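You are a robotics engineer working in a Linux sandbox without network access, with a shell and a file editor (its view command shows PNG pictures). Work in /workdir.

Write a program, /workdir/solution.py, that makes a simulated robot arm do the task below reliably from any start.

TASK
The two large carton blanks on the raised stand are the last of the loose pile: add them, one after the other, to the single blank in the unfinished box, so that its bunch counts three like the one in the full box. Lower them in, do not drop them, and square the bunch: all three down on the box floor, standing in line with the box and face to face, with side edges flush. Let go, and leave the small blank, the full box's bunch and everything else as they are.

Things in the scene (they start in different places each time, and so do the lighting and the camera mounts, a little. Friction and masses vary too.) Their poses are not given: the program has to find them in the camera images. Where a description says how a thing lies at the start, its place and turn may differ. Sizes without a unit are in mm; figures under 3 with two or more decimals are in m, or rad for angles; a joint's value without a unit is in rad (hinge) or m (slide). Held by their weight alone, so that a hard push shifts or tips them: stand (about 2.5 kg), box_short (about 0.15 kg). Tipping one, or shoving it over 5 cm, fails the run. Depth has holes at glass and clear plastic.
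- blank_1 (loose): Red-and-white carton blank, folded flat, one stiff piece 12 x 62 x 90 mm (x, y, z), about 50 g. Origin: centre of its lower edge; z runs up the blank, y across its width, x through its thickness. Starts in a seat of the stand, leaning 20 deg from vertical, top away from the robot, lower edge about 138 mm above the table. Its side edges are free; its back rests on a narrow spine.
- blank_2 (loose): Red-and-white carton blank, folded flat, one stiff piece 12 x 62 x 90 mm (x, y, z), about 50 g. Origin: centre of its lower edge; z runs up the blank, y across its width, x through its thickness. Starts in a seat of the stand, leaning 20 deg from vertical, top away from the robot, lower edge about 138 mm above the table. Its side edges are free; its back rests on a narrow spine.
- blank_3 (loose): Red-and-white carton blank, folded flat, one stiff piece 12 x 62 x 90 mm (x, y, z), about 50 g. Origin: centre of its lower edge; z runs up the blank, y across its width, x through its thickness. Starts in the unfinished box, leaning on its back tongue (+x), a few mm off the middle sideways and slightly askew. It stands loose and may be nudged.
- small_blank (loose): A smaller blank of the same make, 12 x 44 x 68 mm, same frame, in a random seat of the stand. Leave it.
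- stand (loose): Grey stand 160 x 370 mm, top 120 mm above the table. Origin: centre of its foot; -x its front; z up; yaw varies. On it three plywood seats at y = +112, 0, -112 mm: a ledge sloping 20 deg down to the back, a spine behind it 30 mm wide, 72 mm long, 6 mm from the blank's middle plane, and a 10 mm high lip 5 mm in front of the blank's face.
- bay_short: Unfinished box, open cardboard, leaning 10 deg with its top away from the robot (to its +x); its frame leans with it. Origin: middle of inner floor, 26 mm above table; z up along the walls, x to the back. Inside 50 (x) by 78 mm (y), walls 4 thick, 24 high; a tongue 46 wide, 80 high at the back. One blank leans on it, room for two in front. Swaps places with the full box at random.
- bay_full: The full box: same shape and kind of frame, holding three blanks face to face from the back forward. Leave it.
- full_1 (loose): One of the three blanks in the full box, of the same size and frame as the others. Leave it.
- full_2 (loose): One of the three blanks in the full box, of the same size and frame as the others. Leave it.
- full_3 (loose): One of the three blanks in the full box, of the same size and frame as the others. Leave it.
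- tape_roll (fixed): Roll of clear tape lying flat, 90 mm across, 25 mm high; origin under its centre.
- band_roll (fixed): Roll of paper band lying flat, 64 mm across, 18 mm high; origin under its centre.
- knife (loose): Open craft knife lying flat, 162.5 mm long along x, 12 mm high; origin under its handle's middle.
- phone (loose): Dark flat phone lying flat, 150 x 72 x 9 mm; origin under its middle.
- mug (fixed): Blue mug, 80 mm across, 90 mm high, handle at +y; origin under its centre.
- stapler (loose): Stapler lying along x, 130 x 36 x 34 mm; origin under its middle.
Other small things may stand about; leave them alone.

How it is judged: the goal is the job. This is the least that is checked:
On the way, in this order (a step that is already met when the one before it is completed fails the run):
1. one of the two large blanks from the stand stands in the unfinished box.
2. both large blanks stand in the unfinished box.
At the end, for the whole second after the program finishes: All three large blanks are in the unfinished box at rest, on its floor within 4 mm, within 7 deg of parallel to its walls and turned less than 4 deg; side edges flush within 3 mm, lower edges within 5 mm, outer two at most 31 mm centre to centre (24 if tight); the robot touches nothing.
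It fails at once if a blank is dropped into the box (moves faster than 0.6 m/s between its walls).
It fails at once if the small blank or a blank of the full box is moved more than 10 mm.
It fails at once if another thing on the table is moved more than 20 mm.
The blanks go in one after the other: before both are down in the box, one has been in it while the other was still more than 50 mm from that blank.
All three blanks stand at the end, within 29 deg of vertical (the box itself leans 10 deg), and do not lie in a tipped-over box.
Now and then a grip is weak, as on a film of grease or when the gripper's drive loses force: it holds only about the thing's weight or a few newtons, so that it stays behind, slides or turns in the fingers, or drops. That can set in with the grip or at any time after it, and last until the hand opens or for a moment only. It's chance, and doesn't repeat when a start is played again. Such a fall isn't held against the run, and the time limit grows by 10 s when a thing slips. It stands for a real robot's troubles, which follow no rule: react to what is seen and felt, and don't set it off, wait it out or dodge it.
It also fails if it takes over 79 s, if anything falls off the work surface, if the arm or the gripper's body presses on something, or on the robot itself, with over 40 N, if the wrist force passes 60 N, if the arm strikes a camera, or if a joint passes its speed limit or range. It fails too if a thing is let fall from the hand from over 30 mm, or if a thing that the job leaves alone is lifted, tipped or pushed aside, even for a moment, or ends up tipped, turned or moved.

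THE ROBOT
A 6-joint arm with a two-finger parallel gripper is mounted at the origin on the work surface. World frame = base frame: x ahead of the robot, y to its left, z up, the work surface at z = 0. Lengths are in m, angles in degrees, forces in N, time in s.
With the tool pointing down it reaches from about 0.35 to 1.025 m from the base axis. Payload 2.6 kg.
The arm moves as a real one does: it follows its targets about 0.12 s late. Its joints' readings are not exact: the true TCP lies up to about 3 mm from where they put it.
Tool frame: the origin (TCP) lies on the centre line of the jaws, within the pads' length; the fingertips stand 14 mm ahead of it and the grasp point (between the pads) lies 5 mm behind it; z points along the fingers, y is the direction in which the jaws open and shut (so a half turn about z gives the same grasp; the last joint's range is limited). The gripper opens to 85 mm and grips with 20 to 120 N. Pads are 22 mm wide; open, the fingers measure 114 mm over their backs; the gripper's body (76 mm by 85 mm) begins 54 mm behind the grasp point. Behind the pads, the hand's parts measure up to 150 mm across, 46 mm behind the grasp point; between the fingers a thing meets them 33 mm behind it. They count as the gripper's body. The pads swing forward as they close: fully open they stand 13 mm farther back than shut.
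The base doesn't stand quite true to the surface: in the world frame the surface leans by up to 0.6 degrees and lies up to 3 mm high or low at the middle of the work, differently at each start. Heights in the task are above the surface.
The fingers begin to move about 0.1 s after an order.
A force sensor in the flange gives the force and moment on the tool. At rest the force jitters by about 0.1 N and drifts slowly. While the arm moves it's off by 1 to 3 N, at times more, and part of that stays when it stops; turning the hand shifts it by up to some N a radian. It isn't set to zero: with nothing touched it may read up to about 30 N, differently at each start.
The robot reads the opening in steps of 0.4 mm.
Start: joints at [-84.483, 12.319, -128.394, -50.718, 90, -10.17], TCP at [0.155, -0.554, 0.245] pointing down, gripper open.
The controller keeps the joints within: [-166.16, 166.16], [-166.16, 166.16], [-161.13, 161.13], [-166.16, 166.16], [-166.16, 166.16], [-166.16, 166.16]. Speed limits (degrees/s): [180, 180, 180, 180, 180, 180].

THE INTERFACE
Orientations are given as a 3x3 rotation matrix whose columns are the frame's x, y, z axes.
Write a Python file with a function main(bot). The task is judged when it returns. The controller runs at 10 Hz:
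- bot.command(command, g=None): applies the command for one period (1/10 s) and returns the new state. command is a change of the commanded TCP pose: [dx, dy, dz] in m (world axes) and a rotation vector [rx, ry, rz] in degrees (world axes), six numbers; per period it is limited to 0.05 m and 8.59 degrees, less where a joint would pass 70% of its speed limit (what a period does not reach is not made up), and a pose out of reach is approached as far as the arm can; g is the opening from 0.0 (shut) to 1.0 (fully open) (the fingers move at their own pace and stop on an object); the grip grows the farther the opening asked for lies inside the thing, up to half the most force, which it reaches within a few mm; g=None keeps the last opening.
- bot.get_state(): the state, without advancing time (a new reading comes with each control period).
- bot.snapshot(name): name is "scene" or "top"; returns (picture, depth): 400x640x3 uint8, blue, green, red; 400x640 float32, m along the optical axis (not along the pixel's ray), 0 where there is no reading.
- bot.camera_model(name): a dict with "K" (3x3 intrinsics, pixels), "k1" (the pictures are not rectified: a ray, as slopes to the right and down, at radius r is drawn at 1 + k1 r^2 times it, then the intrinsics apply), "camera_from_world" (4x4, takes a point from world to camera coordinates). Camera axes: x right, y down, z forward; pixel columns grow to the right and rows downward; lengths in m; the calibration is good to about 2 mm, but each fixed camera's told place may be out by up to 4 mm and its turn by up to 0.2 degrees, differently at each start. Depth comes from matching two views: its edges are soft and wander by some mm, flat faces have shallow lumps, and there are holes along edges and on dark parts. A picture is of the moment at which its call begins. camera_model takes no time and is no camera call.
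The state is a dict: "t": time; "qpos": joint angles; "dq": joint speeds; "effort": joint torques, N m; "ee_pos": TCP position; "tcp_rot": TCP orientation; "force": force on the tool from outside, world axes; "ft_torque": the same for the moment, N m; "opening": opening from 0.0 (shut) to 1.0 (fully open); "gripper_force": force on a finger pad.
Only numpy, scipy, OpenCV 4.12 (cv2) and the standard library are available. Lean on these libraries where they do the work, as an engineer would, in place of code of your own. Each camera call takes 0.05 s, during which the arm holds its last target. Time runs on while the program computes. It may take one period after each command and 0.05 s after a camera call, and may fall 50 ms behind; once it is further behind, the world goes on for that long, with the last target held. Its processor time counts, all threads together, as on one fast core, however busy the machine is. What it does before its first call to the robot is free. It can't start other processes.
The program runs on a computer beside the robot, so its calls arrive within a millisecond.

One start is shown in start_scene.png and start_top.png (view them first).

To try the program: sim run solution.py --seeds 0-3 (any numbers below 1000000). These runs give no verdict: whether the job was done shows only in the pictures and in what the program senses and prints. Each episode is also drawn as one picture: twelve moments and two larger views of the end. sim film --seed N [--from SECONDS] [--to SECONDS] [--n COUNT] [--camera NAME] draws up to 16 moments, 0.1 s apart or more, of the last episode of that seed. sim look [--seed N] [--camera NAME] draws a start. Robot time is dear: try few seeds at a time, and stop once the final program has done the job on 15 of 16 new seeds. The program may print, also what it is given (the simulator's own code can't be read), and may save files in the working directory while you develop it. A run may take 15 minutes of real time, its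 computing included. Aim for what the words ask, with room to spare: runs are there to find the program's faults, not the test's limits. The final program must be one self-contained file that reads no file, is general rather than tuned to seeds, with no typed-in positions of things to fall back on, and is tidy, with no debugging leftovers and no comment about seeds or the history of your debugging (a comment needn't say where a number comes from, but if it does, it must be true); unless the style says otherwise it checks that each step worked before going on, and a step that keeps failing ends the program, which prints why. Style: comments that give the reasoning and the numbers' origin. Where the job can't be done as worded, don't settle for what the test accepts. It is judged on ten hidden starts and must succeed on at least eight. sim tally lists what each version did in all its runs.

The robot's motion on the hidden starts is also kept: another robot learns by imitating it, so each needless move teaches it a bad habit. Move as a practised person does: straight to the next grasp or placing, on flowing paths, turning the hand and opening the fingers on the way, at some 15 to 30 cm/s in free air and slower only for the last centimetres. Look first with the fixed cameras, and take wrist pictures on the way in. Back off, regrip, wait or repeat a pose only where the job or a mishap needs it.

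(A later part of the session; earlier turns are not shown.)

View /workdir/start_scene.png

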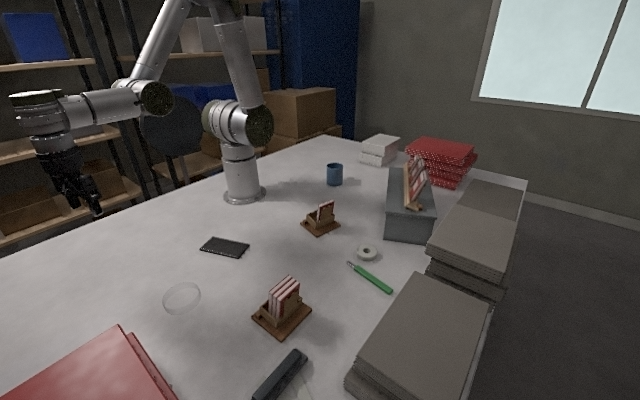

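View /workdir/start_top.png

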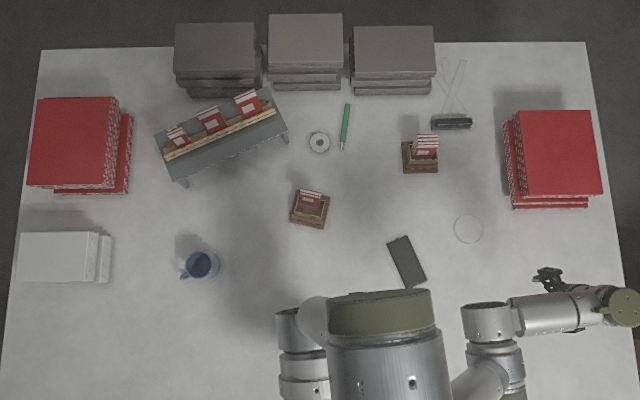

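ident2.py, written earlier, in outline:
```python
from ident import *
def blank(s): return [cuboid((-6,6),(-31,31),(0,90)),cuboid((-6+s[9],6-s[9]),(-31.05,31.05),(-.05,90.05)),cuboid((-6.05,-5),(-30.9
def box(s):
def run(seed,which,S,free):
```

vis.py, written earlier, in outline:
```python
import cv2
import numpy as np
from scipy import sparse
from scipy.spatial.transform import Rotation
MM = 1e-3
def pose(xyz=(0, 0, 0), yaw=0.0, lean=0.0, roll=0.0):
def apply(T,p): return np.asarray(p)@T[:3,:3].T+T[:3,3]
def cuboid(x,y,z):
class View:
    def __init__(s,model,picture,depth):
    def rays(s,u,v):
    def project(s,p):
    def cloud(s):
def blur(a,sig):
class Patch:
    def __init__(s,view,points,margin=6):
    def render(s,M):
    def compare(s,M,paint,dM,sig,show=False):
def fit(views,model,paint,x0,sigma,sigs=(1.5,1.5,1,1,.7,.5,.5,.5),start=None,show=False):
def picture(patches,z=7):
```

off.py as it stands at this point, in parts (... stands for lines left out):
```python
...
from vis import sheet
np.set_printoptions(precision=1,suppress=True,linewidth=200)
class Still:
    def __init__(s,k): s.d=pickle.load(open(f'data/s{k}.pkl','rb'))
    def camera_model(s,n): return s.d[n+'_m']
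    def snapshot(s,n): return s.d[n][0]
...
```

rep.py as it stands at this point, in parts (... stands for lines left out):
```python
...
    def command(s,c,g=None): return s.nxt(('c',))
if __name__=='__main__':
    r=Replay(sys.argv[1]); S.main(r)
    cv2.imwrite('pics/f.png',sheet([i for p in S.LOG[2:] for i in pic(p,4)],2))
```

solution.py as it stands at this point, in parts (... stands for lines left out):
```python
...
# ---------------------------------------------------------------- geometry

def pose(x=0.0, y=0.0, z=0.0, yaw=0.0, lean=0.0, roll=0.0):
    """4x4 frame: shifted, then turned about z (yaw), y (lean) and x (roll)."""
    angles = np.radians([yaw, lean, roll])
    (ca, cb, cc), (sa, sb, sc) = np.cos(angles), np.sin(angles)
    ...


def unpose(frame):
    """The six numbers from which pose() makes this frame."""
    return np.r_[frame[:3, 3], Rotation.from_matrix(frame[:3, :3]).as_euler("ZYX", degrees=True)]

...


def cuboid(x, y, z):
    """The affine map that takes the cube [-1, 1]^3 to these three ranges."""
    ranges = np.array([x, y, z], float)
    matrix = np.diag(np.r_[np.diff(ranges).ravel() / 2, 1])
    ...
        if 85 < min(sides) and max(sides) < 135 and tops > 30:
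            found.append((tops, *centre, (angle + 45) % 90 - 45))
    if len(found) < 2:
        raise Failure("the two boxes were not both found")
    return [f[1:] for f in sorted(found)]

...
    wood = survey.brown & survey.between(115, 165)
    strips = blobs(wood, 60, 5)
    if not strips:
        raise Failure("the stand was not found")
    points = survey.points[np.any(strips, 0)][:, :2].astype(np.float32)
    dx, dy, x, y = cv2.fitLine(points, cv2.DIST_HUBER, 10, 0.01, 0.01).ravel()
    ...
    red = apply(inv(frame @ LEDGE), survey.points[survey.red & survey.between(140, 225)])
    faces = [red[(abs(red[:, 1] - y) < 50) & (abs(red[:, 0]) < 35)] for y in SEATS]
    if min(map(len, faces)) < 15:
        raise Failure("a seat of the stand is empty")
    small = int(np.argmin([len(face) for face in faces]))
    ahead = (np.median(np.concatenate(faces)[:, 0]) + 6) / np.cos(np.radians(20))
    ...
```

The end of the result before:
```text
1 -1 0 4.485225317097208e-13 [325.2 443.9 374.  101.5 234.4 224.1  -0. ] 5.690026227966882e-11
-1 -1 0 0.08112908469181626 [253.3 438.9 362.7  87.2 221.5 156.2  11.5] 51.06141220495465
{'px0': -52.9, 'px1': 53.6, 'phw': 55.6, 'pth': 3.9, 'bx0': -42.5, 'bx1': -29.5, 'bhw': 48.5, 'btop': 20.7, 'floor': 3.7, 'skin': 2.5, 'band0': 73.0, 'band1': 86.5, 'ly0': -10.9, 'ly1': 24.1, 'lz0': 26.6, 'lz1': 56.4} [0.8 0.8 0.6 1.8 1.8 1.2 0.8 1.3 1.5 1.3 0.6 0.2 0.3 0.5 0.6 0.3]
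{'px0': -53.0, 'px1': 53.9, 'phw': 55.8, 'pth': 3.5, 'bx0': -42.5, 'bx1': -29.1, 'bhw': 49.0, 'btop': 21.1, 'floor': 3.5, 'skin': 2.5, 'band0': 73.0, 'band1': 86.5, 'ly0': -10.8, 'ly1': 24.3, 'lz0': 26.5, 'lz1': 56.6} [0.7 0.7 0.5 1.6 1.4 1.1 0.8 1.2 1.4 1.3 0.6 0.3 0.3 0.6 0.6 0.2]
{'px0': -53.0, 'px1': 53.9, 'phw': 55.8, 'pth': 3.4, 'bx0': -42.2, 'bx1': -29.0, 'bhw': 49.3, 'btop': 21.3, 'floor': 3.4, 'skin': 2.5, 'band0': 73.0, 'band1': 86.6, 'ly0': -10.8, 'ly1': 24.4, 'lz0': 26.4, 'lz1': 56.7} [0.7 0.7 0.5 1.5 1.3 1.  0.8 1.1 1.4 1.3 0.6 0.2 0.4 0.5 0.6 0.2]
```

```bash
cd /workdir; cat > ident4.py <<'E'
import ident2 as I, numpy as np, vis
from multiprocessing import Pool
np.set_printoptions(precision=1,suppress=True,linewidth=200)
of=vis.fit
def job(pth):
    def f(vs,model,paint,x0,sg,**k):
        sg[-13]=1e-3; return of(vs,model,paint,x0,sg,**k)
    I.fit=f
    S=np.array([-53,53,55,pth,-42,-29,49,21,4,2.5,73,86.4,-11,24,26.5,56.3]); R=[];E=[];Z=[]
    for seed in range(12):
        x,sd,e,p,t=I.run(seed,0,S,3); R.append(x[-16:]); E.append(e); Z.append(x[[2,4,5,6,7]])
    return pth,np.mean(E,0).round(2).tolist(),np.median(R,0)[:9],np.std(R,0)[:3],np.mean(Z,0)
for r in Pool(4).map(job,[3.4,5,6,8]): print(*r)
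E
python ident4.py
```

```text
3.4 [7.590000152587891, 9.619999885559082] [-52.8  54.   55.9   3.4 -41.6 -29.   49.4  21.    3.6] [0.6 0.7 0.4] [-0.1 -0.7  1.2 -0.7 19.2]
5 [7.519999980926514, 9.539999961853027] [-53.1  53.8  55.6   5.  -41.7 -29.   48.9  20.9   3.3] [0.7 0.8 0.5] [-0.  -0.4  0.7 -0.8 19.2]
6 [7.510000228881836, 9.520000457763672] [-53.4  53.6  55.6   6.  -41.8 -29.   48.8  20.9   3.2] [0.9 1.  0.5] [-0.1 -0.4  0.5 -1.  19.2]
8 [7.480000019073486, 9.510000228881836] [-53.4  53.5  55.2   8.  -41.5 -29.   48.6  21.    3. ] [1.2 1.5 0.5] [-0.1 -0.2  0.3 -1.5 19.2]
```

```bash
cd /workdir; cp solution.py v1.py; cat > solution.py <<'E'
"""Add the stand's two large blanks to the unfinished box and square the bunch.

Seeing.  A pixel is about 3 mm and depth is good to some 5 mm, so depth only says roughly
where things are.  Poses come from fitting drawn models to the colour pictures, which
places things relative to one another within about 0.5 mm.

Handling.  A blank is taken by its side edges and filed like a card: foot first, held a
little more upright than the box so that the pads stay clear of its neighbour, set down by
touch, slid home and let go to lean back.  One pinch across all three makes the edges flush.

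Units are mm, degrees and N.  The "hand" frame is the tool frame turned over: origin at the
TCP, z back up the fingers, y across the jaws, so that it lines up with a standing blank.
Sizes are the task's unless a comment says otherwise.
"""
import itertools

import cv2
import numpy as np
from numpy.linalg import inv, norm
from scipy import sparse
from scipy.spatial.transform import Rotation

cv2.setNumThreads(1)


class Failure(Exception):
    """The job cannot go on; the message says why."""


class Mishap(Exception):
    """The blank is not where the plan has it; it must be found and taken again."""


# ------------------------------------------------------------------------------ geometry

def pose(x=0.0, y=0.0, z=0.0, yaw=0.0, lean=0.0, roll=0.0):
    """4x4 frame: shifted, then turned about z (yaw), y (lean) and x (roll)."""
    angles = np.radians([yaw, lean, roll])
    (ca, cb, cc), (sa, sb, sc) = np.cos(angles), np.sin(angles)
    return np.array([[ca * cb, ca * sb * sc - sa * cc, ca * sb * cc + sa * sc, x],
                     [sa * cb, sa * sb * sc + ca * cc, sa * sb * cc - ca * sc, y],
                     [-sb, cb * sc, cb * cc, z],
                     [0, 0, 0, 1]])


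def unpose(frame):
    """The six numbers from which pose() makes this frame."""
    return np.r_[frame[:3, 3], Rotation.from_matrix(frame[:3, :3]).as_euler("ZYX", degrees=True)]


def apply(frame, points):
    return np.asarray(points) @ frame[:3, :3].T + frame[:3, 3]


def azimuth(frame):
    return np.degrees(np.arctan2(frame[1, 3], frame[0, 3]))


def raised(frame, height):
    """The frame, moved straight up to this height if it is lower."""
    return pose(z=max(0, height - frame[2, 3])) @ frame


def cuboid(x, y, z):
    """The affine map that takes the cube [-1, 1]^3 to these three ranges."""
    ranges = np.array([x, y, z], float)
    matrix = np.diag(np.r_[np.diff(ranges).ravel() / 2, 1])
    matrix[:3, 3] = ranges.mean(1)
    return matrix


def corners(cuboids):
    cube = np.array([[*signs, 1] for signs in itertools.product((-1, 1), repeat=3)], float)
    return cube @ cuboids[:, :3].transpose(0, 2, 1)


def inside(box, points):
    return (abs(apply(inv(box), points)) < 1).all(-1)


# -------------------------------------------------------------------------------- models
# A shape is (materials, cuboids); a scene is a list of (shape, frame).  Parts overlap by
# 0.05-0.1 mm so that no two faces coincide.  Colours are only first guesses (blue, green, red).

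RED, WHITE, CARD, BOARD, PLY, GREY, BACKGROUND, IGNORED = range(8)
COLOURS = np.array([[50, 50, 140], [185, 185, 200], [70, 100, 135], [55, 78, 115],
                    [105, 140, 165], [128, 126, 122]], np.float32)
# Pictures are compared as damped brightness plus two colour differences, which shadows upset less.
OPPONENT = np.array([[0.2, 0.3, 0.2], [0, -1, 1], [-0.7, 0.7, 0]], np.float32)


def shape(*parts):
    return np.array([part[0] for part in parts]), np.array([part[1] for part in parts])


def blank_shape(width, height):
    """Red faces on a white core; band and label in front, seam behind (print measured in pictures)."""
    half, a, b = width / 2, width / 62, height / 90
    return shape((RED, cuboid((-6, 6), (-half, half), (0, height))),
                 (WHITE, cuboid((-3.5, 3.5), (-half - 0.05, half + 0.05), (-0.05, height + 0.05))),
                 (WHITE, cuboid((-6.05, -5), (0.05 - half, half - 0.05), (73 * b, 86.5 * b))),
                 (WHITE, cuboid((-6.05, -5), (-11 * a, 24 * a), (26.5 * b, 56.5 * b))),
                 (WHITE, cuboid((5, 6.05), (20 * a, 23 * a), (4 * b, 86 * b))))


BLANK, SMALL_BLANK = blank_shape(62, 90), blank_shape(44, 68)
MIDDLE = pose(z=45)             # a blank's centre

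BAY = pose(z=26, lean=10)       # a box's inner floor, seen from the table under it
BACK_WALL = 25                  # x of the tongue's face in the bay
BOX = shape((BOARD, cuboid((-53.5, 53.5), (-55.4, 55.4), (0, 7))),      # base plate and batten,
            (BOARD, cuboid((-41.6, -29), (-48.7, 48.7), (1, 21))),      # measured in pictures
            (CARD, BAY @ cuboid((-26, 26), (-40, 40), (-3, 0))),
            (CARD, BAY @ cuboid((-29, -25), (-42.9, 42.9), (-3.1, 24))),
            (CARD, BAY @ cuboid((25, 29), (-42.9, 42.9), (-3.1, 24))),
            (CARD, BAY @ cuboid((-28.9, 28.9), (-43, -39), (-3.1, 24.05))),
            (CARD, BAY @ cuboid((-28.9, 28.9), (39, 43), (-3.1, 24.05))),
            (CARD, BAY @ cuboid((25, 29), (-23, 23), (23, 80))))

LEDGE = pose(z=138, lean=20)    # the middle seat, seen from the table under it
SEATS = (112, 0, -112)
STAND = shape((GREY, cuboid((-78, 78), (-185, 185), (119, 120))),
              (PLY, LEDGE @ cuboid((-25, 28), (-168, 168), (-10, 0))),  # ledge, measured in pictures
              (PLY, LEDGE @ cuboid((-18, -11), (-167.9, 167.9), (-1, 10))),
              *[(PLY, LEDGE @ cuboid((6, 13), (y - 15, y + 15), (-1, 72))) for y in SEATS])


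def hand_shape(opening):
    """Fingers, knuckles, body and wrist: left out of pictures, and kept clear of things."""
    return shape((IGNORED, cuboid((-12, 12), (opening / 2 + 0.1, opening / 2 + 15), (-8, 45))),
                 (IGNORED, cuboid((-12, 12), (-opening / 2 - 15, -opening / 2 - 0.1), (-8, 45))),
                 (IGNORED, cuboid((-20, 20), (-72, 72), (42, 90))),
                 (IGNORED, cuboid((-38, 38), (-43, 43), (59, 150))),
                 (IGNORED, cuboid((-48, 48), (-48, 48), (150, 275))))


# ------------------------------------------------------------------- fitting to pictures

class View:
    """One picture with its depth and its camera."""

    def __init__(self, bot, name):
        model = bot.camera_model(name)
        picture, depth = bot.snapshot(name)
        self.bgr, self.depth = picture.astype(np.float32), depth * 1000
        self.focal, self.centre, self.k1 = np.diag(model["K"])[:2], model["K"][:2, 2], model["k1"]
        camera = inv(model["camera_from_world"])
        self.axes, self.place = camera[:3, :3], camera[:3, 3] * 1000

    def rays(self, u, v):
        """World directions through these pixels, scaled to unit depth."""
        x, y = (u - self.centre[0]) / self.focal[0], (v - self.centre[1]) / self.focal[1]
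        scale = 1.0
        for _ in range(3):      # undo the lens distortion by iteration
            scale = 1 / (1 + self.k1 * (x * x + y * y) * scale * scale)
        return np.stack([x * scale, y * scale, np.ones_like(x)], -1) @ self.axes.T

    def project(self, points):
        local = (points - self.place) @ self.axes
        slope = local[..., :2] / local[..., 2:]
        return slope * (1 + self.k1 * (slope * slope).sum(-1, keepdims=True)) * self.focal + self.centre

    def cloud(self, step=1):
        """A world point per pixel; NaN at holes."""
        v, u = np.indices(self.depth.shape)[:, ::step, ::step]
        depth = self.depth[::step, ::step, None]
        return self.place + self.rays(u, v) * np.where(depth > 0, depth, np.nan)

    def beyond(self, points):
        """How far behind each point the measured surface lies; NaN at holes."""
        u, v = np.moveaxis(np.rint(self.project(points)).astype(int), -1, 0)
        depth = self.depth[v.clip(0, self.depth.shape[0] - 1), u.clip(0, self.depth.shape[1] - 1)]
        return np.where(depth > 0, depth - (points - self.place) @ self.axes[:, 2], np.nan)


def blur(image, sigma):
    return cv2.GaussianBlur(image, (0, 0), sigma, borderType=cv2.BORDER_REPLICATE).reshape(image.shape)


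def local_mean(image, mask, sigma):
    """Blur that draws on the masked pixels only."""
    weight = mask.astype(np.float32)[..., None]
    return blur(image * weight, sigma) / (blur(weight, sigma) + 1e-12)


def grow(mask, pixels):
    return cv2.dilate(mask.astype(np.uint8), np.ones((2 * pixels + 1,) * 2)) > 0


def flatten(scene):
    """A scene as one shape in world coordinates."""
    return np.concatenate([s[0] for s, _ in scene]), np.concatenate([frame @ s[1] for s, frame in scene])


class Patch:
    """The part of a view around some cuboids, with 3 x 3 rays a pixel to draw them by."""

    def __init__(self, view, cuboids):
        self.view = view
        uv, size = view.project(corners(cuboids).reshape(-1, 3)), np.array(view.depth.shape[::-1])
        self.low = np.clip(uv.min(0) - 8, 0, size - 8).astype(int)
        high = np.clip(uv.max(0) + 9, self.low + 8, size).astype(int)
        window = np.s_[self.low[1]:high[1], self.low[0]:high[0]]
        self.image, self.depth = view.bgr[window] @ OPPONENT.T, view.depth[window]
        i, j = np.indices(3 * np.array(self.depth.shape))
        # The grid is sheared so that an upright or level edge meets nine offsets, not three.
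        rays = view.rays(self.low[0] + (j - 1 + (i % 3 - 1) / 3) / 3,
                         self.low[1] + (i - 1 - (j % 3 - 1) / 3) / 3)
        self.rays = np.ascontiguousarray(np.moveaxis(rays, -1, 0), np.float32)
        self.pixel = i // 3 * self.depth.shape[1] + j // 3

    def render(self, cuboids):
        """Per ray: the face met first (3 x cuboid + axis; 3 x count for none) and its depth."""
        face = np.full(self.pixel.shape, 3 * len(cuboids))
        depth = np.full(self.pixel.shape, np.inf, np.float32)
        uv = 3 * (self.view.project(corners(cuboids)) - self.low)
        low, high = np.maximum(uv.min(1), 0).astype(int), np.maximum(uv.max(1) + 3, 0).astype(int)
        for k, to_cube in enumerate(inv(cuboids).astype(np.float32)):
            rows, cols = np.s_[low[k, 1]:high[k, 1], low[k, 0]:high[k, 0]]
            step = 1 / (np.tensordot(to_cube[:3, :3], self.rays[:, rows, cols], 1) + np.float32(1e-12))
            middle = -apply(to_cube, self.view.place).astype(np.float32)[:, None, None] * step
            entries = middle - abs(step)
            entry = entries.max(0)
            hit = (entry < (middle + abs(step)).min(0)) & (entry < depth[rows, cols])
            axis = np.maximum(entries[1] == entry, 2 * (entries[2] == entry))
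            np.copyto(depth[rows, cols], entry, where=hit)
            np.copyto(face[rows, cols], 3 * k + axis, where=hit)
        return face, depth

    def slopes(self, face, depth, colour, flow):
        """How the drawing changes with each parameter: every edge moves with its nearer side.

        colour is per ray; flow[cuboid, parameter] is the 3x4 map from a point to its motion.
        """
        total = 0
        for down in (0, 1):
            i, j = np.nonzero(np.diff(face, axis=1 - down))
            i2, j2 = i + down, j + 1 - down
            first = depth[i, j] < depth[i2, j2]
            front = np.where(first, i, i2), np.where(first, j, j2)
            point = self.view.place + self.rays[:, front[0], front[1]].T * depth[front][:, None]
            per_mm = self.view.project(point[:, None] + np.eye(3)) - self.view.project(point)[:, None]
            terms = per_mm[..., down, None] * np.c_[point, np.ones(len(i))][:, None]
            shift = np.einsum("eab,epab->ep", terms, flow[face[front] // 3])
            # A pair of rays spans a third of a pixel; each of its two pixels gets half.
            change = shift[:, :, None] * (colour[i, j] - colour[i2, j2])[:, None] / 6
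            pixels, edges = np.r_[self.pixel[i, j], self.pixel[i2, j2]], np.tile(np.arange(len(i)), 2)
            spread = sparse.csr_matrix((np.ones(len(edges)), (pixels, edges)), (self.depth.size, len(i)))
            total = total + spread @ change.reshape(len(i), -1)
        return total.astype(np.float32).reshape(*self.depth.shape, -1)

    def compare(self, materials, cuboids, flow, sigma):
        """Gauss-Newton terms (J'J, J'r) and mean squared misfit of drawing against picture."""
        face, depth = self.render(cuboids)
        seen = np.bincount(face.ravel(), minlength=3 * len(cuboids) + 1) > 0
        material, label = np.append(np.repeat(materials, 3), BACKGROUND)[seen], (np.cumsum(seen) - 1)[face]
        cover = np.bincount((self.pixel * len(material) + label).ravel(), minlength=self.depth.size * len(material))
        cover = cover.reshape(*self.depth.shape, -1).astype(np.float32) / 9
        solid = material < BACKGROUND

        # Use the model's outline and a rim around it, less what the hand or the arm hides.
        rim = int(0.5 + 1.7 * sigma)
        outline = grow(cover[..., solid].any(-1), rim)
        nearest = cv2.erode(np.minimum(depth[1::3, 1::3], 9000), np.ones((9, 9)))
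        hidden = grow((self.depth > 0) & (self.depth < nearest - 60) & (nearest < 9000), 2)
        hidden |= cover[..., material == IGNORED].any(-1)
        keep = outline & ~hidden
        if keep.sum() < 30:
            return 0, 0, np.nan

        # The background is carried in from outside the rim.  Each face gets the colour that suits
        # it best, as lighting varies, with a pull toward its material's worth a pixel or two.
        backdrop = local_mean(self.image, ~outline & ~hidden, 1 + rim)
        image = blur(self.image, np.sqrt(sigma ** 2 - 0.4 ** 2))    # the lens gives about 0.4 px
        image = image - blur(backdrop * cover[..., ~solid].sum(-1, keepdims=True), sigma)
        cover = blur(np.ascontiguousarray(cover[..., solid]), sigma)
        usual, pull = COLOURS[material[solid]] @ OPPONENT.T, 1.5 * sigma
        paint = np.zeros((len(material), 3), np.float32)
        paint[solid] = np.linalg.solve(cover[keep].T @ cover[keep] + pull * np.eye(solid.sum()),
                                       cover[keep].T @ image[keep] + pull * usual)
        colour = np.where(solid[label, None], paint[label], backdrop.reshape(-1, 3)[self.pixel])

        # Residual and slopes side by side, high-passed against shading, outliers weighted down.
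        terms = np.dstack([image - cover @ paint[solid], blur(self.slopes(face, depth, colour, flow), sigma)])
        terms = (terms - local_mean(terms, keep, 2 + 2 * sigma))[keep].reshape(keep.sum(), -1, 3)
        misfit = (terms[:, 0] ** 2).sum(1)
        terms /= 25 * np.sqrt(1 + misfit / 15 ** 2)[:, None, None]  # 25: neighbouring errors are alike
        rows = terms.swapaxes(0, 1).reshape(terms.shape[1], -1)
        return (rows[1:] @ rows[1:].T, rows[1:] @ rows[0],
                (misfit.sum() + pull * ((paint[solid] - usual) ** 2).sum()) / keep.sum())


def fit(views, scene, guess, spread, blurs=(2, 1.5, 1, 1, 0.7, 0.5, 0.5), discord=1e-3):
    """Parameters x for which scene(x) looks like the two views: (x, covariance, misfit).

    guess and spread are the prior; blurs, in pixels, take the fit from coarse to fine.
    The cameras' calibrations disagree by some mm: with discord (its spread) given, that
    offset is fitted too, and each view's camera is moved by half of it.
    """
    guess, weight = np.r_[guess, 0, 0, 0], np.r_[spread, [discord] * 3] ** -2.0
    x, places = guess.copy(), [view.place for view in views]
    materials, cuboids = flatten(scene(x[:-3]))
    patches = [Patch(view, cuboids[materials != IGNORED]) for view in views]
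    for sigma in blurs:
        cuboids = flatten(scene(x[:-3]))[1]
        nudged = np.array([flatten(scene((x + nudge)[:-3]))[1] for nudge in 0.01 * np.eye(len(x))])
        flow = ((nudged - cuboids) / 0.01 @ inv(cuboids))[:, :, :3].swapaxes(0, 1)
        hessian, gradient, misfits = np.diag(weight), (guess - x) * weight, []
        for patch, half in zip(patches, (-0.5, 0.5)):
            flow[:, -3:, :, 3] = half * np.eye(3)
            h, g, misfit = patch.compare(materials, cuboids, flow, sigma)
            hessian, gradient = hessian + h, gradient + g
            misfits.append(misfit)
        x = x + np.linalg.solve(hessian, gradient)
        for view, place, half in zip(views, places, (-0.5, 0.5)):
            view.place = place - half * x[-3:]
    misfits = [m for m in misfits if np.isfinite(m)] or [np.inf]
    return x[:-3], inv(hessian)[:-3, :-3], np.sqrt(np.mean(misfits))


def is_there(views, blank, surroundings):
    """Whether depth bears a blank out, where it would differ with and without it.

    A fit alone is no proof: with nothing to see, it returns its guess.
    """
    agree = total = 0
    for view in views:
        patch = Patch(view, blank @ BLANK[1])
        cuboids = flatten(surroundings + [(BLANK, blank)])[1]
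        present, absent = (patch.render(c)[1][1::3, 1::3] for c in (cuboids, cuboids[:-len(BLANK[1])]))
        absent = np.minimum(absent, present + 40)
        telling = (absent > present + 10) & (patch.depth > present - 30)
        agree += (patch.depth < (present + absent) / 2)[telling].sum()
        total += telling.sum()
    return total > 30 and agree > 0.6 * total


# ------------------------------------------------------------------------ finding things

def table_plane(view):
    """(a, b, c) of the work surface z = ax + by + c, as this view's depth has it."""
    points = view.cloud(4).reshape(-1, 3)
    points = points[(abs(points[:, 2]) < 30) & (points[:, 0] > 200) & (norm(points, axis=1) < 850)]
    terms = np.c_[points[:, :2], np.ones(len(points))]
    plane = np.array([0, 0, np.median(points[:, 2])])
    for band in (8, 5, 4):
        flat = abs(points[:, 2] - terms @ plane) < band
        plane = np.linalg.lstsq(terms[flat], points[flat, 2], rcond=None)[0]
    return plane


def blobs(mask, least, bridge=3):
    """The mask's connected pieces of at least so many pixels, gaps under `bridge` closed."""
    closed = cv2.morphologyEx(mask.astype(np.uint8), cv2.MORPH_CLOSE, np.ones((bridge, bridge)))
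    count, label, stats, _ = cv2.connectedComponentsWithStats(closed)
    return [(label == k) & mask for k in range(1, count) if stats[k, cv2.CC_STAT_AREA] >= least]


class Survey:
    """The top view sorted by height above the table and by colour, with the table as white."""

    def __init__(self, view, plane):
        self.points = view.cloud()
        self.height = self.points[..., 2] - self.points[..., :2] @ plane[:2] - plane[2]
        white = np.median(view.bgr[::4, ::4][abs(self.height[::4, ::4]) < 4], 0)
        blue, green, red = np.moveaxis(view.bgr / white, -1, 0)
        self.red = (red - green > 0.38 * red) & (green - blue < 0.12 * red)
        self.brown = (red - blue > 0.2 * red) & (green - blue > 0.08 * red)

    def between(self, low, high):
        return (self.height > low) & (self.height < high)


def find_box(survey):
    """Rough x, y, yaw of the unfinished box: of the two brown squares, that with less blank on top."""
    tops, found = survey.points[survey.between(90, 130)][:, :2], []
    for blob in blobs(survey.brown & survey.between(-10, 70), 250):
        centre, sides, angle = cv2.minAreaRect(survey.points[blob][:, :2].astype(np.float32))
        yaw = (angle + 45) % 90 - 45        # a box's back is away from the robot
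        filling = (norm(tops - apply(pose(*centre, yaw=yaw), [25, 0, 0])[:2], axis=1) < 50).sum()
        if 85 < min(sides) and max(sides) < 135 and filling > 30:
            found.append((filling, *centre, yaw))
    if len(found) < 2:
        raise Failure("the two boxes were not both found")
    return min(found)[1:]


def find_stand(survey, top):
    """Rough frame of the stand, by its plywood ledge; each blank's sideways offset; the small one's seat."""
    strips = blobs(survey.brown & survey.between(115, 165), 60, bridge=5)
    if not strips:
        raise Failure("the stand was not found")
    wood = survey.points[np.any(strips, 0)]
    dx, dy, x, y = cv2.fitLine(wood[:, :2].astype(np.float32), cv2.DIST_HUBER, 10, 0.01, 0.01).ravel()
    frame = pose(x, y, yaw=np.degrees(np.arctan2(dy, dx)) % 180 - 90)
    wood = apply(inv(frame), wood)
    frame = frame @ pose(y=np.percentile(wood[abs(wood[:, 0]) < 30, 1], [0.5, 99.5]).mean())

    mask = survey.red & survey.between(140, 225)
    to_ledge = inv(frame @ LEDGE)
    red = apply(to_ledge, np.c_[survey.points[mask][:, :2], survey.height[mask]])
    seated = [(abs(red[:, 1] - y) < 50) & (abs(red[:, 0]) < 35) for y in SEATS]
    if min(face.sum() for face in seated) < 15:
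        raise Failure("a seat of the stand is empty")
    front = np.median(red[np.any(seated, 0), 0])
    # Depth smears at the edges, so take each face's extent where its rays meet the faces' plane.
    eye = apply(to_ledge, top.place)
    across = eye[1] + (red[:, 1] - eye[1]) * (front - eye[0]) / (red[:, 0] - eye[0])
    offsets = np.array([np.percentile(across[face], [5, 95]).mean() for face in seated]) - SEATS
    frame = frame @ pose((front + 6) / LEDGE[0, 0], offsets.mean())
    return frame, offsets - offsets.mean(), np.argmin([face.sum() for face in seated])


PAD = pose(z=11)    # middle of the pads in the hand frame at a blank's width; they are about 37 long


class World:
    """What the cameras have told: the stand, the box, and the bunch in it."""

    def __init__(self, bot):
        self.bot = bot
        views = [View(bot, "top"), View(bot, "scene")]
        planes = [table_plane(view) for view in views]
        slope = np.mean(planes, 0)[:2]
        self.tilt = pose(lean=-np.degrees(slope[0]), roll=np.degrees(slope[1]))
        self.first = Survey(views[0], planes[0])

        x, y, yaw = find_box(self.first)
        self.box = np.array([x, y, 0, yaw])
        self.bunch = [self.slot(0, 0)]          # per blank, the six numbers of its centre in the bay
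        stand, offsets, small = find_stand(self.first, views[0])
        self.fit_bunch(views, [20, 20, 3, 10], [0.7, 5, 0.3, 2, 0.7, 0.3],
                       blurs=(2, 2, 1.5, 1, 1, 0.7, 0.5, 0.5), discord=3.5)

        # From here on both cameras agree at the box.  Depth is off in scale by up to 1 %:
        # set that right by the table, on which the box has just been placed.
        self.places = [view.place for view in views]
        self.plane = np.r_[slope, self.box[2] - slope @ self.box[:2]]
        self.scales = []
        for view in views:
            beyond = view.beyond(self.table_grid())
            error = beyond / ((self.table_grid() - view.place) @ view.axes[:, 2])
            self.scales.append(1 / (1 + np.median(error[abs(beyond) < 25])))
            view.depth *= self.scales[-1]
        if not is_there(views, self.in_bay(self.bunch[0]), [(BOX, self.on_table(*self.box))]):
            raise Failure("no blank is seen in the unfinished box")

        def scene(x):
            frame = self.on_table(*x[:4])
            return [(STAND, frame)] + [(SMALL_BLANK if k == small else BLANK, frame @ LEDGE @ pose(y=y + x[4 + k]))
                                       for k, y in enumerate(SEATS)]
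        x, y, _, yaw = unpose(stand)[:4]
        found = scene(fit(views, scene, np.r_[x, y, self.plane @ [x, y, 1], yaw, offsets],
                          [15, 15, 2, 5, 4, 4, 4], blurs=(2, 1.5, 1, 0.7, 0.7), discord=1.5)[0])
        self.stand = found[0][1]
        self.seated = [frame for kind, frame in found if kind is BLANK]
        if not all(is_there(views, blank, found[:1]) for blank in self.seated):
            raise Failure("the large blanks are not seen in their seats")

    def table_grid(self):
        """Points on the work surface, 20 mm apart, over the middle of the arm's reach."""
        x, y = np.mgrid[360:761:20, -440:441:20].reshape(2, -1)
        return np.c_[x, y, np.c_[x, y, np.ones(len(x))] @ self.plane]

    def on_table(self, x, y, z, yaw):
        return pose(x, y, z) @ self.tilt @ pose(yaw=yaw)

    def bay(self):
        return self.on_table(*self.box) @ BAY

    def in_bay(self, numbers):
        return self.bay() @ pose(*numbers) @ inv(MIDDLE)

    @staticmethod
    def slot(index, side):
        """Where the index-th blank from the back has its centre in a tight bunch."""
        return np.array([BACK_WALL - 6 - 12 * index, side, 45, 0, 0, 0], float)

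    def box_scene(self, box, bunch):
        base = self.on_table(*box)
        return [(BOX, base)] + [(BLANK, base @ BAY @ pose(*b) @ inv(MIDDLE)) for b in bunch]

    def look(self):
        # The scene picture comes first, so that it is of the same moment as the arm's last reading.
        views = [View(self.bot, "scene"), View(self.bot, "top")][::-1]
        for view, place, scale in zip(views, self.places, self.scales):
            view.place, view.depth = place, view.depth * scale
        return views

    def fit_bunch(self, views, box_spread, blank_spread, **options):
        x = fit(views, lambda x: self.box_scene(x[:4], x[4:].reshape(-1, 6)),
                np.r_[self.box, np.ravel(self.bunch)],
                np.r_[box_spread, np.tile(blank_spread, len(self.bunch))], **options)[0]
        self.box, self.bunch = x[:4], list(x[4:].reshape(-1, 6))

    def check_bunch(self, views):
        """Measure box and bunch anew; say whether the front blank stands in the box."""
        self.fit_bunch(views, [4, 4, 0.01, 2], [2, 3, 0.8, 2, 2, 1], blurs=(2, 1.5, 1, 0.7, 0.5, 0.5))
        _, _, z, yaw, lean, roll = self.bunch[-1]
        return (abs(z - 45) < 4 and max(abs(yaw), abs(lean), 3 * abs(roll)) < 10
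                and is_there(views, self.in_bay(self.bunch[-1]), self.box_scene(self.box, self.bunch[:-1])))

    def sight(self, hand, held, side_spread):
        """Where the blank is in the hand: (function from six numbers to its frame, those, covariance).

        The result takes in the offset between cameras and arm, so moves made by it land right in
        the box.  The wrist mostly hides the blank from the top camera; the distance along the scene
        camera's ray then stays uncertain, which the covariance shows.
        """
        views = self.look()

        def grip(x):
            return PAD @ pose(*x) @ inv(PAD) @ held

        # It may have slid or turned between the pads: try such poses against depth first.
        slips = np.array([(x, 0, z, 0, lean, 0) for x in (-5, 0, 5) for z in range(-30, 11, 5)
                          for lean in range(-40, 41, 5)], float)
        dots = np.array([(0, y, z, 1) for y in (-26, -13, 0, 13, 26) for z in range(3, 90, 7)], float)
        dots = dots @ np.array([hand @ grip(x) for x in slips])[:, :3].swapaxes(1, 2)
        beyond = np.array([view.beyond(dots) for view in views])
        score = ((beyond > -30) & (beyond < 8)).sum((0, 2)) - (beyond > 15).sum((0, 2))
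        guess = slips[np.argmax(score - 0.35 * norm(slips, axis=1))]
        spread = [4, side_spread, 6, 0.7, 5, 0.7] if guess.any() else [2.5, side_spread, 2.5, 0.7, 2, 0.7]

        fingers = [(hand_shape(62), hand)]
        x, covariance, _ = fit(views, lambda x: [(BLANK, hand @ grip(x))] + fingers, guess, spread)
        if not is_there(views, hand @ grip(x), fingers):
            raise Mishap("the blank is not seen in the hand")
        return grip, x, covariance

    def refit(self, views, blank, spread, **options):
        """A lone blank's frame fitted from this guess, and the misfit."""
        def frame(x):
            return blank @ MIDDLE @ pose(*x) @ inv(MIDDLE)
        x, _, misfit = fit(views, lambda x: [(BLANK, frame(x))], np.zeros(6), spread, **options)
        return frame(x), misfit

    def find_stray(self, views, survey):
        """A blank lying where nothing red lay at first, or None."""
        fresh = survey.red & ~grow(self.first.red, 1) & survey.between(-5, 240)
        pieces = blobs(fresh, 80, bridge=5)
        if not pieces:
            return None
        points = survey.points[max(pieces, key=np.sum)]
        centre = np.median(points, 0)
        axes = np.linalg.svd(points - centre, full_matrices=False)[2]
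        normal = axes[2] * np.sign(axes[2] @ (views[0].place - centre))
        flat = np.c_[normal, axes[0], np.cross(normal, axes[0])]
        middle, _, angle = cv2.minAreaRect(((points - centre) @ flat[:, 1:]).astype(np.float32))
        face = np.block([[flat, centre[:, None]], [np.zeros(3), 1]]) @ pose(-6, *middle, roll=angle)
        # The print tells top from foot and front from back: try the eight ways to lie.
        ways = [face @ pose(roll=roll) @ pose(yaw=yaw) @ inv(MIDDLE)
                for roll in (0, 90, 180, 270) for yaw in (0, 180)]
        blank = min((self.refit(views, way, [4, 10, 10, 5, 5, 10], blurs=(3, 2, 2, 1.5, 1, 0.7, 0.5, 0.5))
                     for way in ways), key=lambda result: result[1])[0]
        x, y, z = apply(blank, MIDDLE[:3, 3])
        table = self.plane @ [x, y, 1]
        if abs(blank[2, 0]) > 0.985 and z - table < 12:     # flat on the table, so its height is known
            heading = np.degrees(np.arctan2(blank[1, 2], blank[0, 2]))
            return (self.on_table(x, y, table + 6, heading) @ pose(lean=90)
                    @ pose(yaw=180 * (blank[2, 0] > 0)) @ inv(MIDDLE))
        return blank


# ------------------------------------------------------------------------------- the arm

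START = pose(155, -554, 245, yaw=-84.483 + 10.17)   # yaw is joint 1 less joint 6
# Link lengths, fitted to logged joint angles and TCP poses.
SHOULDER, UPPER_ARM, FOREARM, SIDESTEP, WRIST_LINK, TOOL = 325.2, 443.9, 374.0, 101.5, 234.4, 224.1
FAST = 280          # mm/s in free air
MM_PER_DEGREE = 3   # turning counts as path length at this rate


def wrist_link(hand):
    """The ends of the link between joints 5 and 4, or None where the arm has no room to spare."""
    wrist = apply(hand, [0, 0, TOOL])
    if norm(wrist[:2]) < 250:
        return None
    base = pose(yaw=np.degrees(np.arctan2(wrist[1], wrist[0]) - np.arcsin(SIDESTEP / norm(wrist[:2]))))
    pitch, tilt, spin = Rotation.from_matrix((inv(base) @ hand)[:3, :3]).as_euler("YXZ", degrees=True)
    joint4 = wrist - WRIST_LINK * (base @ pose(lean=pitch))[:3, 0]
    out, _, up = apply(inv(base), joint4) - [0, 0, SHOULDER]
    span = np.hypot(out, up)
    # The elbow's limit of 161 deg is met at a span of 151 mm; joint 5 is singular at a tilt of 90.
    if not (165 < span < UPPER_ARM + FOREARM - 25 and out > 120 and abs(tilt) < 62 and abs(spin) < 155):
        return None
    forearm = np.degrees(np.arctan2(out, up) + np.arccos((span ** 2 + FOREARM ** 2 - UPPER_ARM ** 2)
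                                                         / (2 * span * FOREARM)))
    return (wrist, joint4) if abs(pitch + 90 - forearm) < 155 and joint4[2] > 130 else None


def coordinates(hand):
    """A hand's six numbers, with yaw counted so that blending two never winds joint 6 past its stop."""
    numbers = unpose(hand)
    ahead = azimuth(hand) - 11      # joint 1 trails the hand by about this, for the wrist's sidestep
    numbers[3] = ahead + (numbers[3] - ahead + 180) % 360 - 180
    return numbers


def plan_path(start, stops):
    """Hand frames 0.1 s apart from rest to rest, through stops (frame, speed there, corner radius)."""
    scale = np.repeat([1, MM_PER_DEGREE], 3)
    knots = [coordinates(frame) * scale for frame in [start] + [stop[0] for stop in stops]]
    legs = np.diff(knots, axis=0)
    lengths = norm(legs, axis=1) + 1e-9
    t = np.linspace(0, 1, 31)[1:, None]
    points, limits = [knots[0][None]], [[0]]
    for k, (_, speed, radius) in enumerate(stops):
        here, corner = points[-1][-1], knots[k + 1]
        last = k + 1 == len(stops)
        before = corner - legs[k] / lengths[k] * (0 if last else min(radius, 0.98 * norm(corner - here)))
        points.append(here + t * (before - here))
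        limits.append(np.full(len(t), speed))
        if not last:        # round the corner with a parabola
            after = corner + legs[k + 1] / lengths[k + 1] * min(radius, 0.6 * lengths[k + 1])
            points.append((1 - t) ** 2 * before + 2 * t * (1 - t) * corner + t * t * after)
            limits.append(np.linspace(speed, stops[k + 1][1], len(t)))
    points, limits = np.concatenate(points), np.concatenate(limits).astype(float)

    # Slow down for bends (900 mm/s^2 sideways) and change speed by 700 mm/s^2 at most.
    steps = norm(np.diff(points, axis=0), axis=1) + 1e-9
    bend = 2 * norm(np.diff(np.diff(points, axis=0) / steps[:, None], axis=0), axis=1) / (steps[1:] + steps[:-1])
    limits[1:-1], limits[-1] = np.minimum(limits[1:-1], np.sqrt(900 / (bend + 1e-9))), 0
    along = np.r_[0, np.cumsum(steps)]
    speeds = np.sqrt((limits ** 2 + 2 * 700 * abs(along[:, None] - along)).min(1))
    times = np.r_[0, np.cumsum(2 * steps / (speeds[1:] + speeds[:-1]))]
    ticks = np.linspace(0, times[-1], int(times[-1] / 0.1) + 2)[1:]
    return [pose(*row) for row in np.array([np.interp(ticks, times, c) for c in points.T]).T / scale]


class Arm:
    """Follows paths, and reads hand pose, force and fingers."""

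    def __init__(self, bot):
        self.bot, self.state = bot, bot.get_state()
        # Commands are changes of the commanded pose, which starts at START while the arm sags a few mm.
        self.goal = self.sent = START
        self.motion, self.trim = np.zeros(3), np.zeros(3)
        self.forces = [self.state["force"]]

    def hand(self):
        frame = pose(*self.state["ee_pos"] * 1000)
        frame[:3, :3] = self.state["tcp_rot"] * [1, -1, -1]
        return frame

    def width(self):
        return self.state["opening"] * 85

    def recent_force(self):
        """The sensor has no zero, so contact is judged against this."""
        return np.mean(self.forces[-3:], 0)

    def step(self, goal, width=None):
        sent = pose(*self.trim) @ goal
        turn = Rotation.from_matrix(sent[:3, :3] @ self.sent[:3, :3].T).as_rotvec(degrees=True)
        self.state = self.bot.command(np.r_[(sent - self.sent)[:3, 3] / 1000, turn],
                                      None if width is None else width / 85)
        self.forces.append(self.state["force"])
        # Friction leaves the arm up to 4 mm off after a change of direction.  At low speed, trim out
        # the distance from where it should be, 0.115 s behind its goals (lag taken from logs).
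        motion = (goal - self.goal)[:3, 3]
        if max(norm(motion), norm(self.motion)) < 5:
            error = self.goal[:3, 3] - 0.15 * self.motion - self.hand()[:3, 3]
            self.trim = np.clip(self.trim + 0.4 * error, -3, 3)
        else:
            self.trim = 0.6 * self.trim
        self.goal, self.sent, self.motion = goal, sent, motion

    def move(self, stops, width=None, until=None, touch=25):
        """Follow the stops; halt and return False once until() holds or the force changes by `touch`."""
        zero = self.recent_force()
        for goal in plan_path(self.goal, stops):
            self.step(goal, width)
            if norm(self.state["force"] - zero) > touch or (until and until()):
                self.trim = np.zeros(3)
                if norm(self.state["force"] - zero) > min(touch, 8):
                    self.step(self.hand())      # the goal runs ahead of the arm: stop pressing
                return False
        return True

    def wait(self, periods, width=None, until=None):
        """Hold still for so many periods, or until() holds."""
        for _ in range(periods):
            if until and until():
                return
            self.step(self.goal, width)

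    def settle(self, within):
        self.wait(6, until=lambda: norm((self.hand() - self.goal)[:3, 3]) < within)

    def open(self, width):
        self.wait(8, width, until=lambda: self.width() > width - 4)


# ------------------------------------------------------------------------------- the job

# A blank goes in TILT more upright than the box.  That leaves 9 mm between it and its neighbour at
# the pads' height, of which the pads, 22 wide and set a little forward, take 3.
TILT = 7
GRIP = pose(x=-3, z=66, lean=TILT)      # hand in the blank's frame: its top is 14 mm short of the palm
OPEN, LOOSE, SHUT = 85, 77, 54          # finger openings; SHUT gives the full grip on 62 mm
EMPTY_HEIGHT, CARRY_HEIGHT = 270, 315   # TCP heights that clear the stand's blanks (225) by 20 or more
HOVER = 108                             # foot above the box floor for sighting; the bunch is 90 high


class Job:
    def __init__(self, bot):
        self.world, self.arm = World(bot), Arm(bot)
        self.leaving = []       # stops that take the hand clear of where it is; the next move begins with them
        self.unchecked = False  # a blank has been let go in the box and not yet looked at
        # How far sideways of the TCP the cameras see the middle of the jaws, and how well that is known.
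        self.skew, self.skew_spread = 0.0, 3.0
        # Build the bunch in line with the blank that is there, but 4 mm clear of the side walls.
        self.side = np.clip(self.world.bunch[0][1], -4, 4)

    def run(self):
        for blank in sorted(self.world.seated, key=lambda seat: norm((seat - self.world.bay())[:3, 3])):
            self.add(blank)
        self.square()

    # ---- travelling

    def arch(self, start, end, height):
        """Stops from one clear pose to just before another, over the stand's blanks and round the base.

        Far from the stand the path climbs on a slant, close to it steeply.
        """
        a, b = coordinates(start), coordinates(end)
        distance = norm((b - a)[:2]) + 1e-9
        if distance < 60:
            return []
        stops = []
        for here, there in ((a, b), (b, a)):
            x, y, _ = apply(inv(self.world.stand), here[:3])
            run = np.clip(0.6 * (np.hypot(x, max(abs(y) - 150, 0)) - 120), 0, 0.35 * distance)
            climb = max(height - here[2], 0)
            if np.hypot(run, climb) > 15:
                corner = here + (there - here) * np.repeat([run / distance, (run + climb) / (distance + 2 * climb)], 3)
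                corner[2] = here[2] + climb
                corner[:2] *= max(1, min(norm(a[:2]), norm(b[:2]), 500) / norm(corner[:2]))
                stops.append((pose(*corner), FAST, 60 + 1.5 * run))
        return stops

    def travel(self, stops, height, **options):
        """One flowing move: clear of here, over to the first stop, and on through the rest."""
        start = self.leaving[-1][0] if self.leaving else self.arm.goal
        stops, self.leaving = self.leaving + self.arch(start, stops[0][0], height) + stops, []
        return self.arm.move(stops, **options)

    def leave(self):
        """Plan to draw the fingers off the blanks along their own length."""
        self.leaving = [(self.arm.goal @ pose(z=60), 220, 20)]

    def withdraw(self, swing):
        """Go up and round the base, out of the top camera's way."""
        self.leave()
        start = self.leaving[0][0]
        aside = pose(yaw=swing) @ raised(start, EMPTY_HEIGHT)
        if not self.travel([(aside, FAST, 0)], EMPTY_HEIGHT):
            raise Failure("the hand met something while withdrawing")

    def empty(self):
        return self.arm.width() < 58

    def weak(self):
        return self.arm.state["gripper_force"] < 15     # a sound grip reads 65

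    # ---- taking and filing

    def add(self, blank):
        """Bring one blank into the box, finding it again whenever it is lost."""
        for _ in range(6):
            try:
                if not self.upright(blank):
                    blank = self.stand_up(blank)
                self.take(blank @ GRIP, blank @ GRIP @ pose(z=75))
                self.file(self.carry(blank))
                return
            except Mishap as mishap:
                print(f"{self.arm.state['t']:.1f} s: {mishap}")
                blank = self.search(blank)
                if blank is None:
                    return
        raise Failure("a blank was lost again and again")

    @staticmethod
    def upright(blank):
        return blank[2, 2] > 0.85 and wrist_link(blank @ GRIP) is not None

    def take(self, grasp, over):
        arm = self.arm
        last = over @ inv(over) @ pose(*(over - grasp)[:3, 3] / 4) @ grasp
        if not self.travel([(over, FAST, 70), (last, 170, 5), (grasp, 100, 0)], EMPTY_HEIGHT, width=OPEN):
            self.back_off()
            raise Mishap("the hand met something on its way to the blank")
        arm.wait(2, SHUT if norm((arm.hand() - grasp)[:3, 3]) < 0 else None, until=lambda: norm((arm.hand() - grasp)[:3, 3]) < 4)
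        arm.wait(1, SHUT)
        if self.unchecked:      # the arm is out of the cameras' way, and the fingers take 0.3 s anyhow
            self.check_first()
        for _ in range(3):
            arm.wait(6, SHUT, until=lambda: self.empty() or not self.weak())
            if self.empty():
                raise Mishap("the fingers closed on nothing")
            if not self.weak():
                return
            print(f"{arm.state['t']:.1f} s: the grip is weak; gripping again")
            arm.open(LOOSE)
        raise Failure("the gripper gives no force")

    def check_first(self):
        """See that the blank let go stands in the box, and learn from where it landed sideways."""
        self.unchecked = False
        if not self.world.check_bunch(self.world.look()):
            raise Failure("the first blank is not seen standing in the box")
        self.skew, self.skew_spread = self.skew + self.world.bunch[-1][1] - self.side, 1.0

    def back_off(self):
        self.arm.move([(pose(z=30) @ self.arm.goal, 100, 0)], touch=50)

    def foot(self, back, side, height):
        """A blank tilted for filing, with the rear edge of its foot at x = back in the bay."""
        return self.world.bay() @ pose(back - 12, side, height, lean=-TILT) @ pose(x=6)

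    def entry(self):
        """Where to lower the foot's rear edge: 5 mm short of the bunch, or halfway to the front wall."""
        front = self.world.in_bay(self.world.bunch[-1]) @ BLANK[1][:1]
        face = apply(inv(self.world.bay()), corners(front)[0])[:, 0].min()
        return max(face - 5, (face - 10) / 2)

    def carry(self, blank):
        """Lift the blank out along its own plane and bring it over the box; returns its frame in the hand."""
        arm, grasp = self.arm, self.arm.goal
        held = pose(y=self.skew) @ inv(GRIP)

        def near_seat():
            return norm((arm.hand() - grasp)[:3, 3]) < 30

        self.leaving = [(blank @ pose(z=45) @ GRIP, 170, 20)]
        hover = self.foot(self.entry() - 3, self.side / 2, HOVER) @ inv(held)
        if not self.travel([(hover, FAST, 0)], CARRY_HEIGHT,
                           until=lambda: self.empty() or (self.weak() and near_seat())):
            if self.empty():
                raise Mishap("the blank slipped out of the fingers")
            if not self.weak():
                raise Failure("the hand met something while carrying a blank")
            arm.move([(grasp, 60, 0)], touch=6)
            raise Mishap("the grip went weak; the blank was set back")
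        return held

    def lower(self, stops, near_floor):
        """Follow the stops until the blank touches down; returns whether it did."""
        arm, zero = self.arm, self.arm.recent_force()

        def halt():     # at speed the reading is off by up to 3 N, so ask for more there
            return self.empty() or (arm.state["force"] - zero)[2] > (3 if near_floor() else 6)
        touched = not arm.move(stops, until=halt, touch=12)
        if self.empty():
            raise Mishap("the blank slipped out of the fingers")
        return touched

    def file(self, held):
        """Sight the blank, set it down in front of the bunch, slide it home and let go."""
        arm, world = self.arm, self.world
        to_bay = inv(world.bay())
        for _ in range(3):
            arm.wait(2)
            if self.empty():
                raise Mishap("the blank slipped out of the fingers")
            grip, x, covariance = world.sight(arm.hand(), held, self.skew_spread)

            def at(back, side, height):
                return self.foot(back, side, height) @ inv(grip(x))

            def clearance(x):
                """Height of the foot's front edge, which lands first, above the box floor."""
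                return apply(to_bay @ arm.hand() @ grip(x), [-6, 0, 0])[2]

            entry, side = self.entry(), self.side / 2
            if not self.fileable(at(entry, side, 0)):
                raise Mishap("the blank has turned too far in the fingers") from self.set_aside(grip(x))
            hover = arm.goal
            touched = self.lower([(at(entry, side, 75), 150, 15), (at(entry, side, 34), 150, 5),
                                  (at(entry, side, 6), 55, 2), (at(entry, side, -8), 14, 0)],
                                 lambda: clearance(x) < 10)
            if clearance(x) < 9:
                break
            print(f"{arm.state['t']:.1f} s: the blank met something {clearance(x):.0f} mm above the floor")
            arm.move([(hover, 150, 0)], touch=50)
        else:
            raise Failure("the blank will not go into the box")

        # The floor's height settles what the camera left open (a Kalman update; touch is good to
        # 0.6 mm).  With no touch the blank has yielded in a weak grip and is down all the same.
        rest = clearance(x)
        if touched:
            slope = np.array([clearance(x + nudge) - rest for nudge in 0.01 * np.eye(6)]) / 0.01
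            x = x - covariance @ slope * rest / (slope @ covariance @ slope + 0.6 ** 2)
        DBG("touch", touched, rest, x, np.sqrt(np.diag(covariance)))
        # Aim 0.5 mm past a tight bunch: this closes any gap behind and at worst nudges the box as far.
        slot = world.slot(len(world.bunch), self.side)
        home = at(slot[0] + 6.5, self.side, clearance(x) + 0.3)
        arm.step(arm.hand())
        arm.move([(home, 40, 0)], touch=15)
        arm.settle(0.7)
        DBG("home", (inv(home) @ arm.hand())[:3, 3])
        self.skew = (grip(x) @ GRIP @ PAD)[1, 3]
        arm.open(LOOSE)
        world.bunch.append(slot)
        self.unchecked = True
        self.leave()

    def fileable(self, hand):
        """Whether the arm can hold this pose, the last of the way down, with the pads off the bunch."""
        return wrist_link(hand) is not None and abs(unpose(inv(self.world.bay()) @ hand)[4]) < 22

    # ---- squaring

    def square(self):
        """Pinch the bunch flush, look at it, and put right what is still out."""
        world, loose, ragged = self.world, False, True
        for _ in range(4):
            if loose:
                self.press()
            if ragged:
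                self.pinch()
            self.withdraw(18)
            if not world.check_bunch(world.look()):
                raise Failure("the front blank is not seen standing in the box")
            x, y, z, yaw, lean, _ = np.transpose(world.bunch)
            report = (f"outer centres {np.ptp(x):.1f} mm apart, side edges within {np.ptp(y):.1f} mm, "
                      f"lower edges within {np.ptp(z):.1f} mm, turned {abs(yaw).max():.1f} deg, "
                      f"leaning {abs(lean).max():.1f} deg")
            # Limits of about half what the task allows, and well above the cameras' noise.
            loose = np.ptp(x) > 27 or abs(yaw).max() > 2.7 or abs(lean).max() > 4
            ragged = np.ptp(y) > 1.8
            if not (loose or ragged):
                print(f"{self.arm.state['t']:.1f} s: done; {report}")
                return
            print(f"{self.arm.state['t']:.1f} s: not yet square; {report}")
            self.side = np.clip(np.median(y), -4, 4)
        raise Failure("the bunch will not come square")

    def pinch(self):
        """Close the fingers on all three side edges at once."""
        arm = self.arm
        # Leaning 15 deg, the pads span 31 mm of the bunch's 36 instead of 22.
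        hand = (self.world.bay() @ pose(self.world.slot(1, 0)[0], self.side - self.skew, 74, lean=15) @ inv(PAD))
        if norm((arm.goal - hand)[:3, 3]) < 60:     # still astride the last blank
            self.leaving = []
            arrived = arm.move([(hand, 110, 0)], touch=10)
        else:
            arrived = self.travel([(hand @ pose(z=70), FAST, 40), (hand, 100, 0)], EMPTY_HEIGHT, width=LOOSE + 4)
        if not arrived:
            self.back_off()
            return
        arm.settle(1.5)
        for width in (70, 65, 62, 59):      # ease the last millimetres: pushed, not knocked
            arm.wait(1, width)
        arm.wait(4, until=lambda: not self.weak())
        arm.wait(1)
        arm.open(LOOSE)

    def press(self):
        """Push the front blank home with the shut fingertips, low down so that its foot slides."""
        arm = self.arm

        def tips(x, z):     # by the tips' rear corner; the hand leans forward to pass the blank's top
            return self.world.bay() @ pose(x, self.side - self.skew, z, lean=-12) @ pose(x=-11, z=14)
        home = self.world.slot(2, 0)[0] - 6
        start = self.entry() - 6
        self.travel([(tips(start - 8, 120), FAST, 30), (tips(start, 38), 130, 8), (tips(home + 2, 38), 30, 0)],
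                    EMPTY_HEIGHT, width=0)
        arm.settle(1)
        self.leaving = []
        arm.move([(tips(start, 45), 80, 5), (tips(start - 8, 120), 200, 0)], touch=50)

    # ---- mishaps

    def search(self, was):
        """Find a lost blank: its frame, or None if it has dropped into its place in the box."""
        arm, world = self.arm, self.world
        arm.open(OPEN)
        lost = azimuth(arm.goal)
        away = 35 if lost < 0 else -35
        for swing in (0, away, -2 * away):
            if swing:
                self.withdraw(swing)
            else:
                arm.wait(2)
            views = world.look()
            blank = world.refit(views, was, [2, 3, 1, 2, 3, 1])[0]
            if is_there(views, blank, [(STAND, world.stand), (hand_shape(OPEN), arm.hand())]) and self.upright(blank):
                return blank
            if not swing:
                continue
            survey = Survey(views[0], world.plane)
            known = world.box, list(world.bunch)
            world.bunch.append(world.slot(len(world.bunch), self.side / 2) - [3, 0, 0, 0, 0, 0])
            if world.check_bunch(views):
                return None
            world.box, world.bunch = known
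            blank = world.find_stray(views, survey)
            if blank is not None:
                self.survey = survey
                return blank
        raise Failure("the lost blank is nowhere to be seen")


def DBG(*a):
    print(*[np.round(v, 1) if isinstance(v, (float, np.ndarray)) else v for v in a])


def main(bot):
    try:
        Job(bot).run()
    except Failure as reason:
        print("Stopped:", reason)
E
cat > off.py <<'E'
import pickle,time,sys,numpy as np,cv2
import solution as S
from vis import sheet
np.set_printoptions(precision=1,suppress=True,linewidth=200)
class Still:
    def __init__(s,k): s.d=pickle.load(open(f'data/s{k}.pkl','rb'))
    def camera_model(s,n): return s.d[n+'_m']
    def snapshot(s,n): return s.d[n][0]
def overlay(view,scene,z=6,pad=10):
    mats,cub=S.flatten(scene); p=S.Patch(view,cub[mats!=S.IGNORED]); face,_=p.render(cub)
    im=cv2.resize((p.image@np.linalg.inv(S.OPPONENT).T).clip(0,255).astype(np.uint8),None,fx=z,fy=z,interpolation=cv2.INTER_CUBIC)
    f=cv2.resize(face.astype(np.float32),None,fx=z/3,fy=z/3,interpolation=0); e=np.zeros(f.shape,bool); e[1:]|=f[1:]!=f[:-1]; e[:,1:]|=f[:,1:]!=f[:,:-1]
    o=im.copy(); o[e]=(0,255,0); return np.hstack([im,o])
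FITS=[]
_fit=S.fit
def fit(views,scene,g,s,**k):
    t=time.process_time(); r=_fit(views,scene,g,s,**k); FITS.append(dict(views=views,scene=scene(r[0]),g=np.array(g),x=r[0],sd=np.sqrt(np.diag(r[1])),m=r[2],t=time.process_time()-t)); return r
S.fit=fit
import inspect
src=inspect.getsource(S.is_there).replace("return total > 30","THERE.append((int(total),round(agree/max(total,1),2)));return total > 30"); S.THERE=[]; exec(src,S.__dict__)
if __name__=='__main__':
    ims=[]
    for k in range(12):
        b=Still(k); t=time.process_time(); S.THERE.clear(); w=S.World(b); print(k,round(time.process_time()-t,2),FITS[-2]['x'],FITS[-1]['x'],(FITS[-1]['x']-FITS[-1]['g']),np.round(w.scales,4).tolist(),S.THERE)
        if k in(0,3,5,9): ims+=[overlay(v,FITS[-1]['scene']) for v in FITS[-1]['views']]
    cv2.imwrite('pics/f.png',sheet(ims,2))
E
export OMP_NUM_THREADS=1 OPENBLAS_NUM_THREADS=1; python off.py
```

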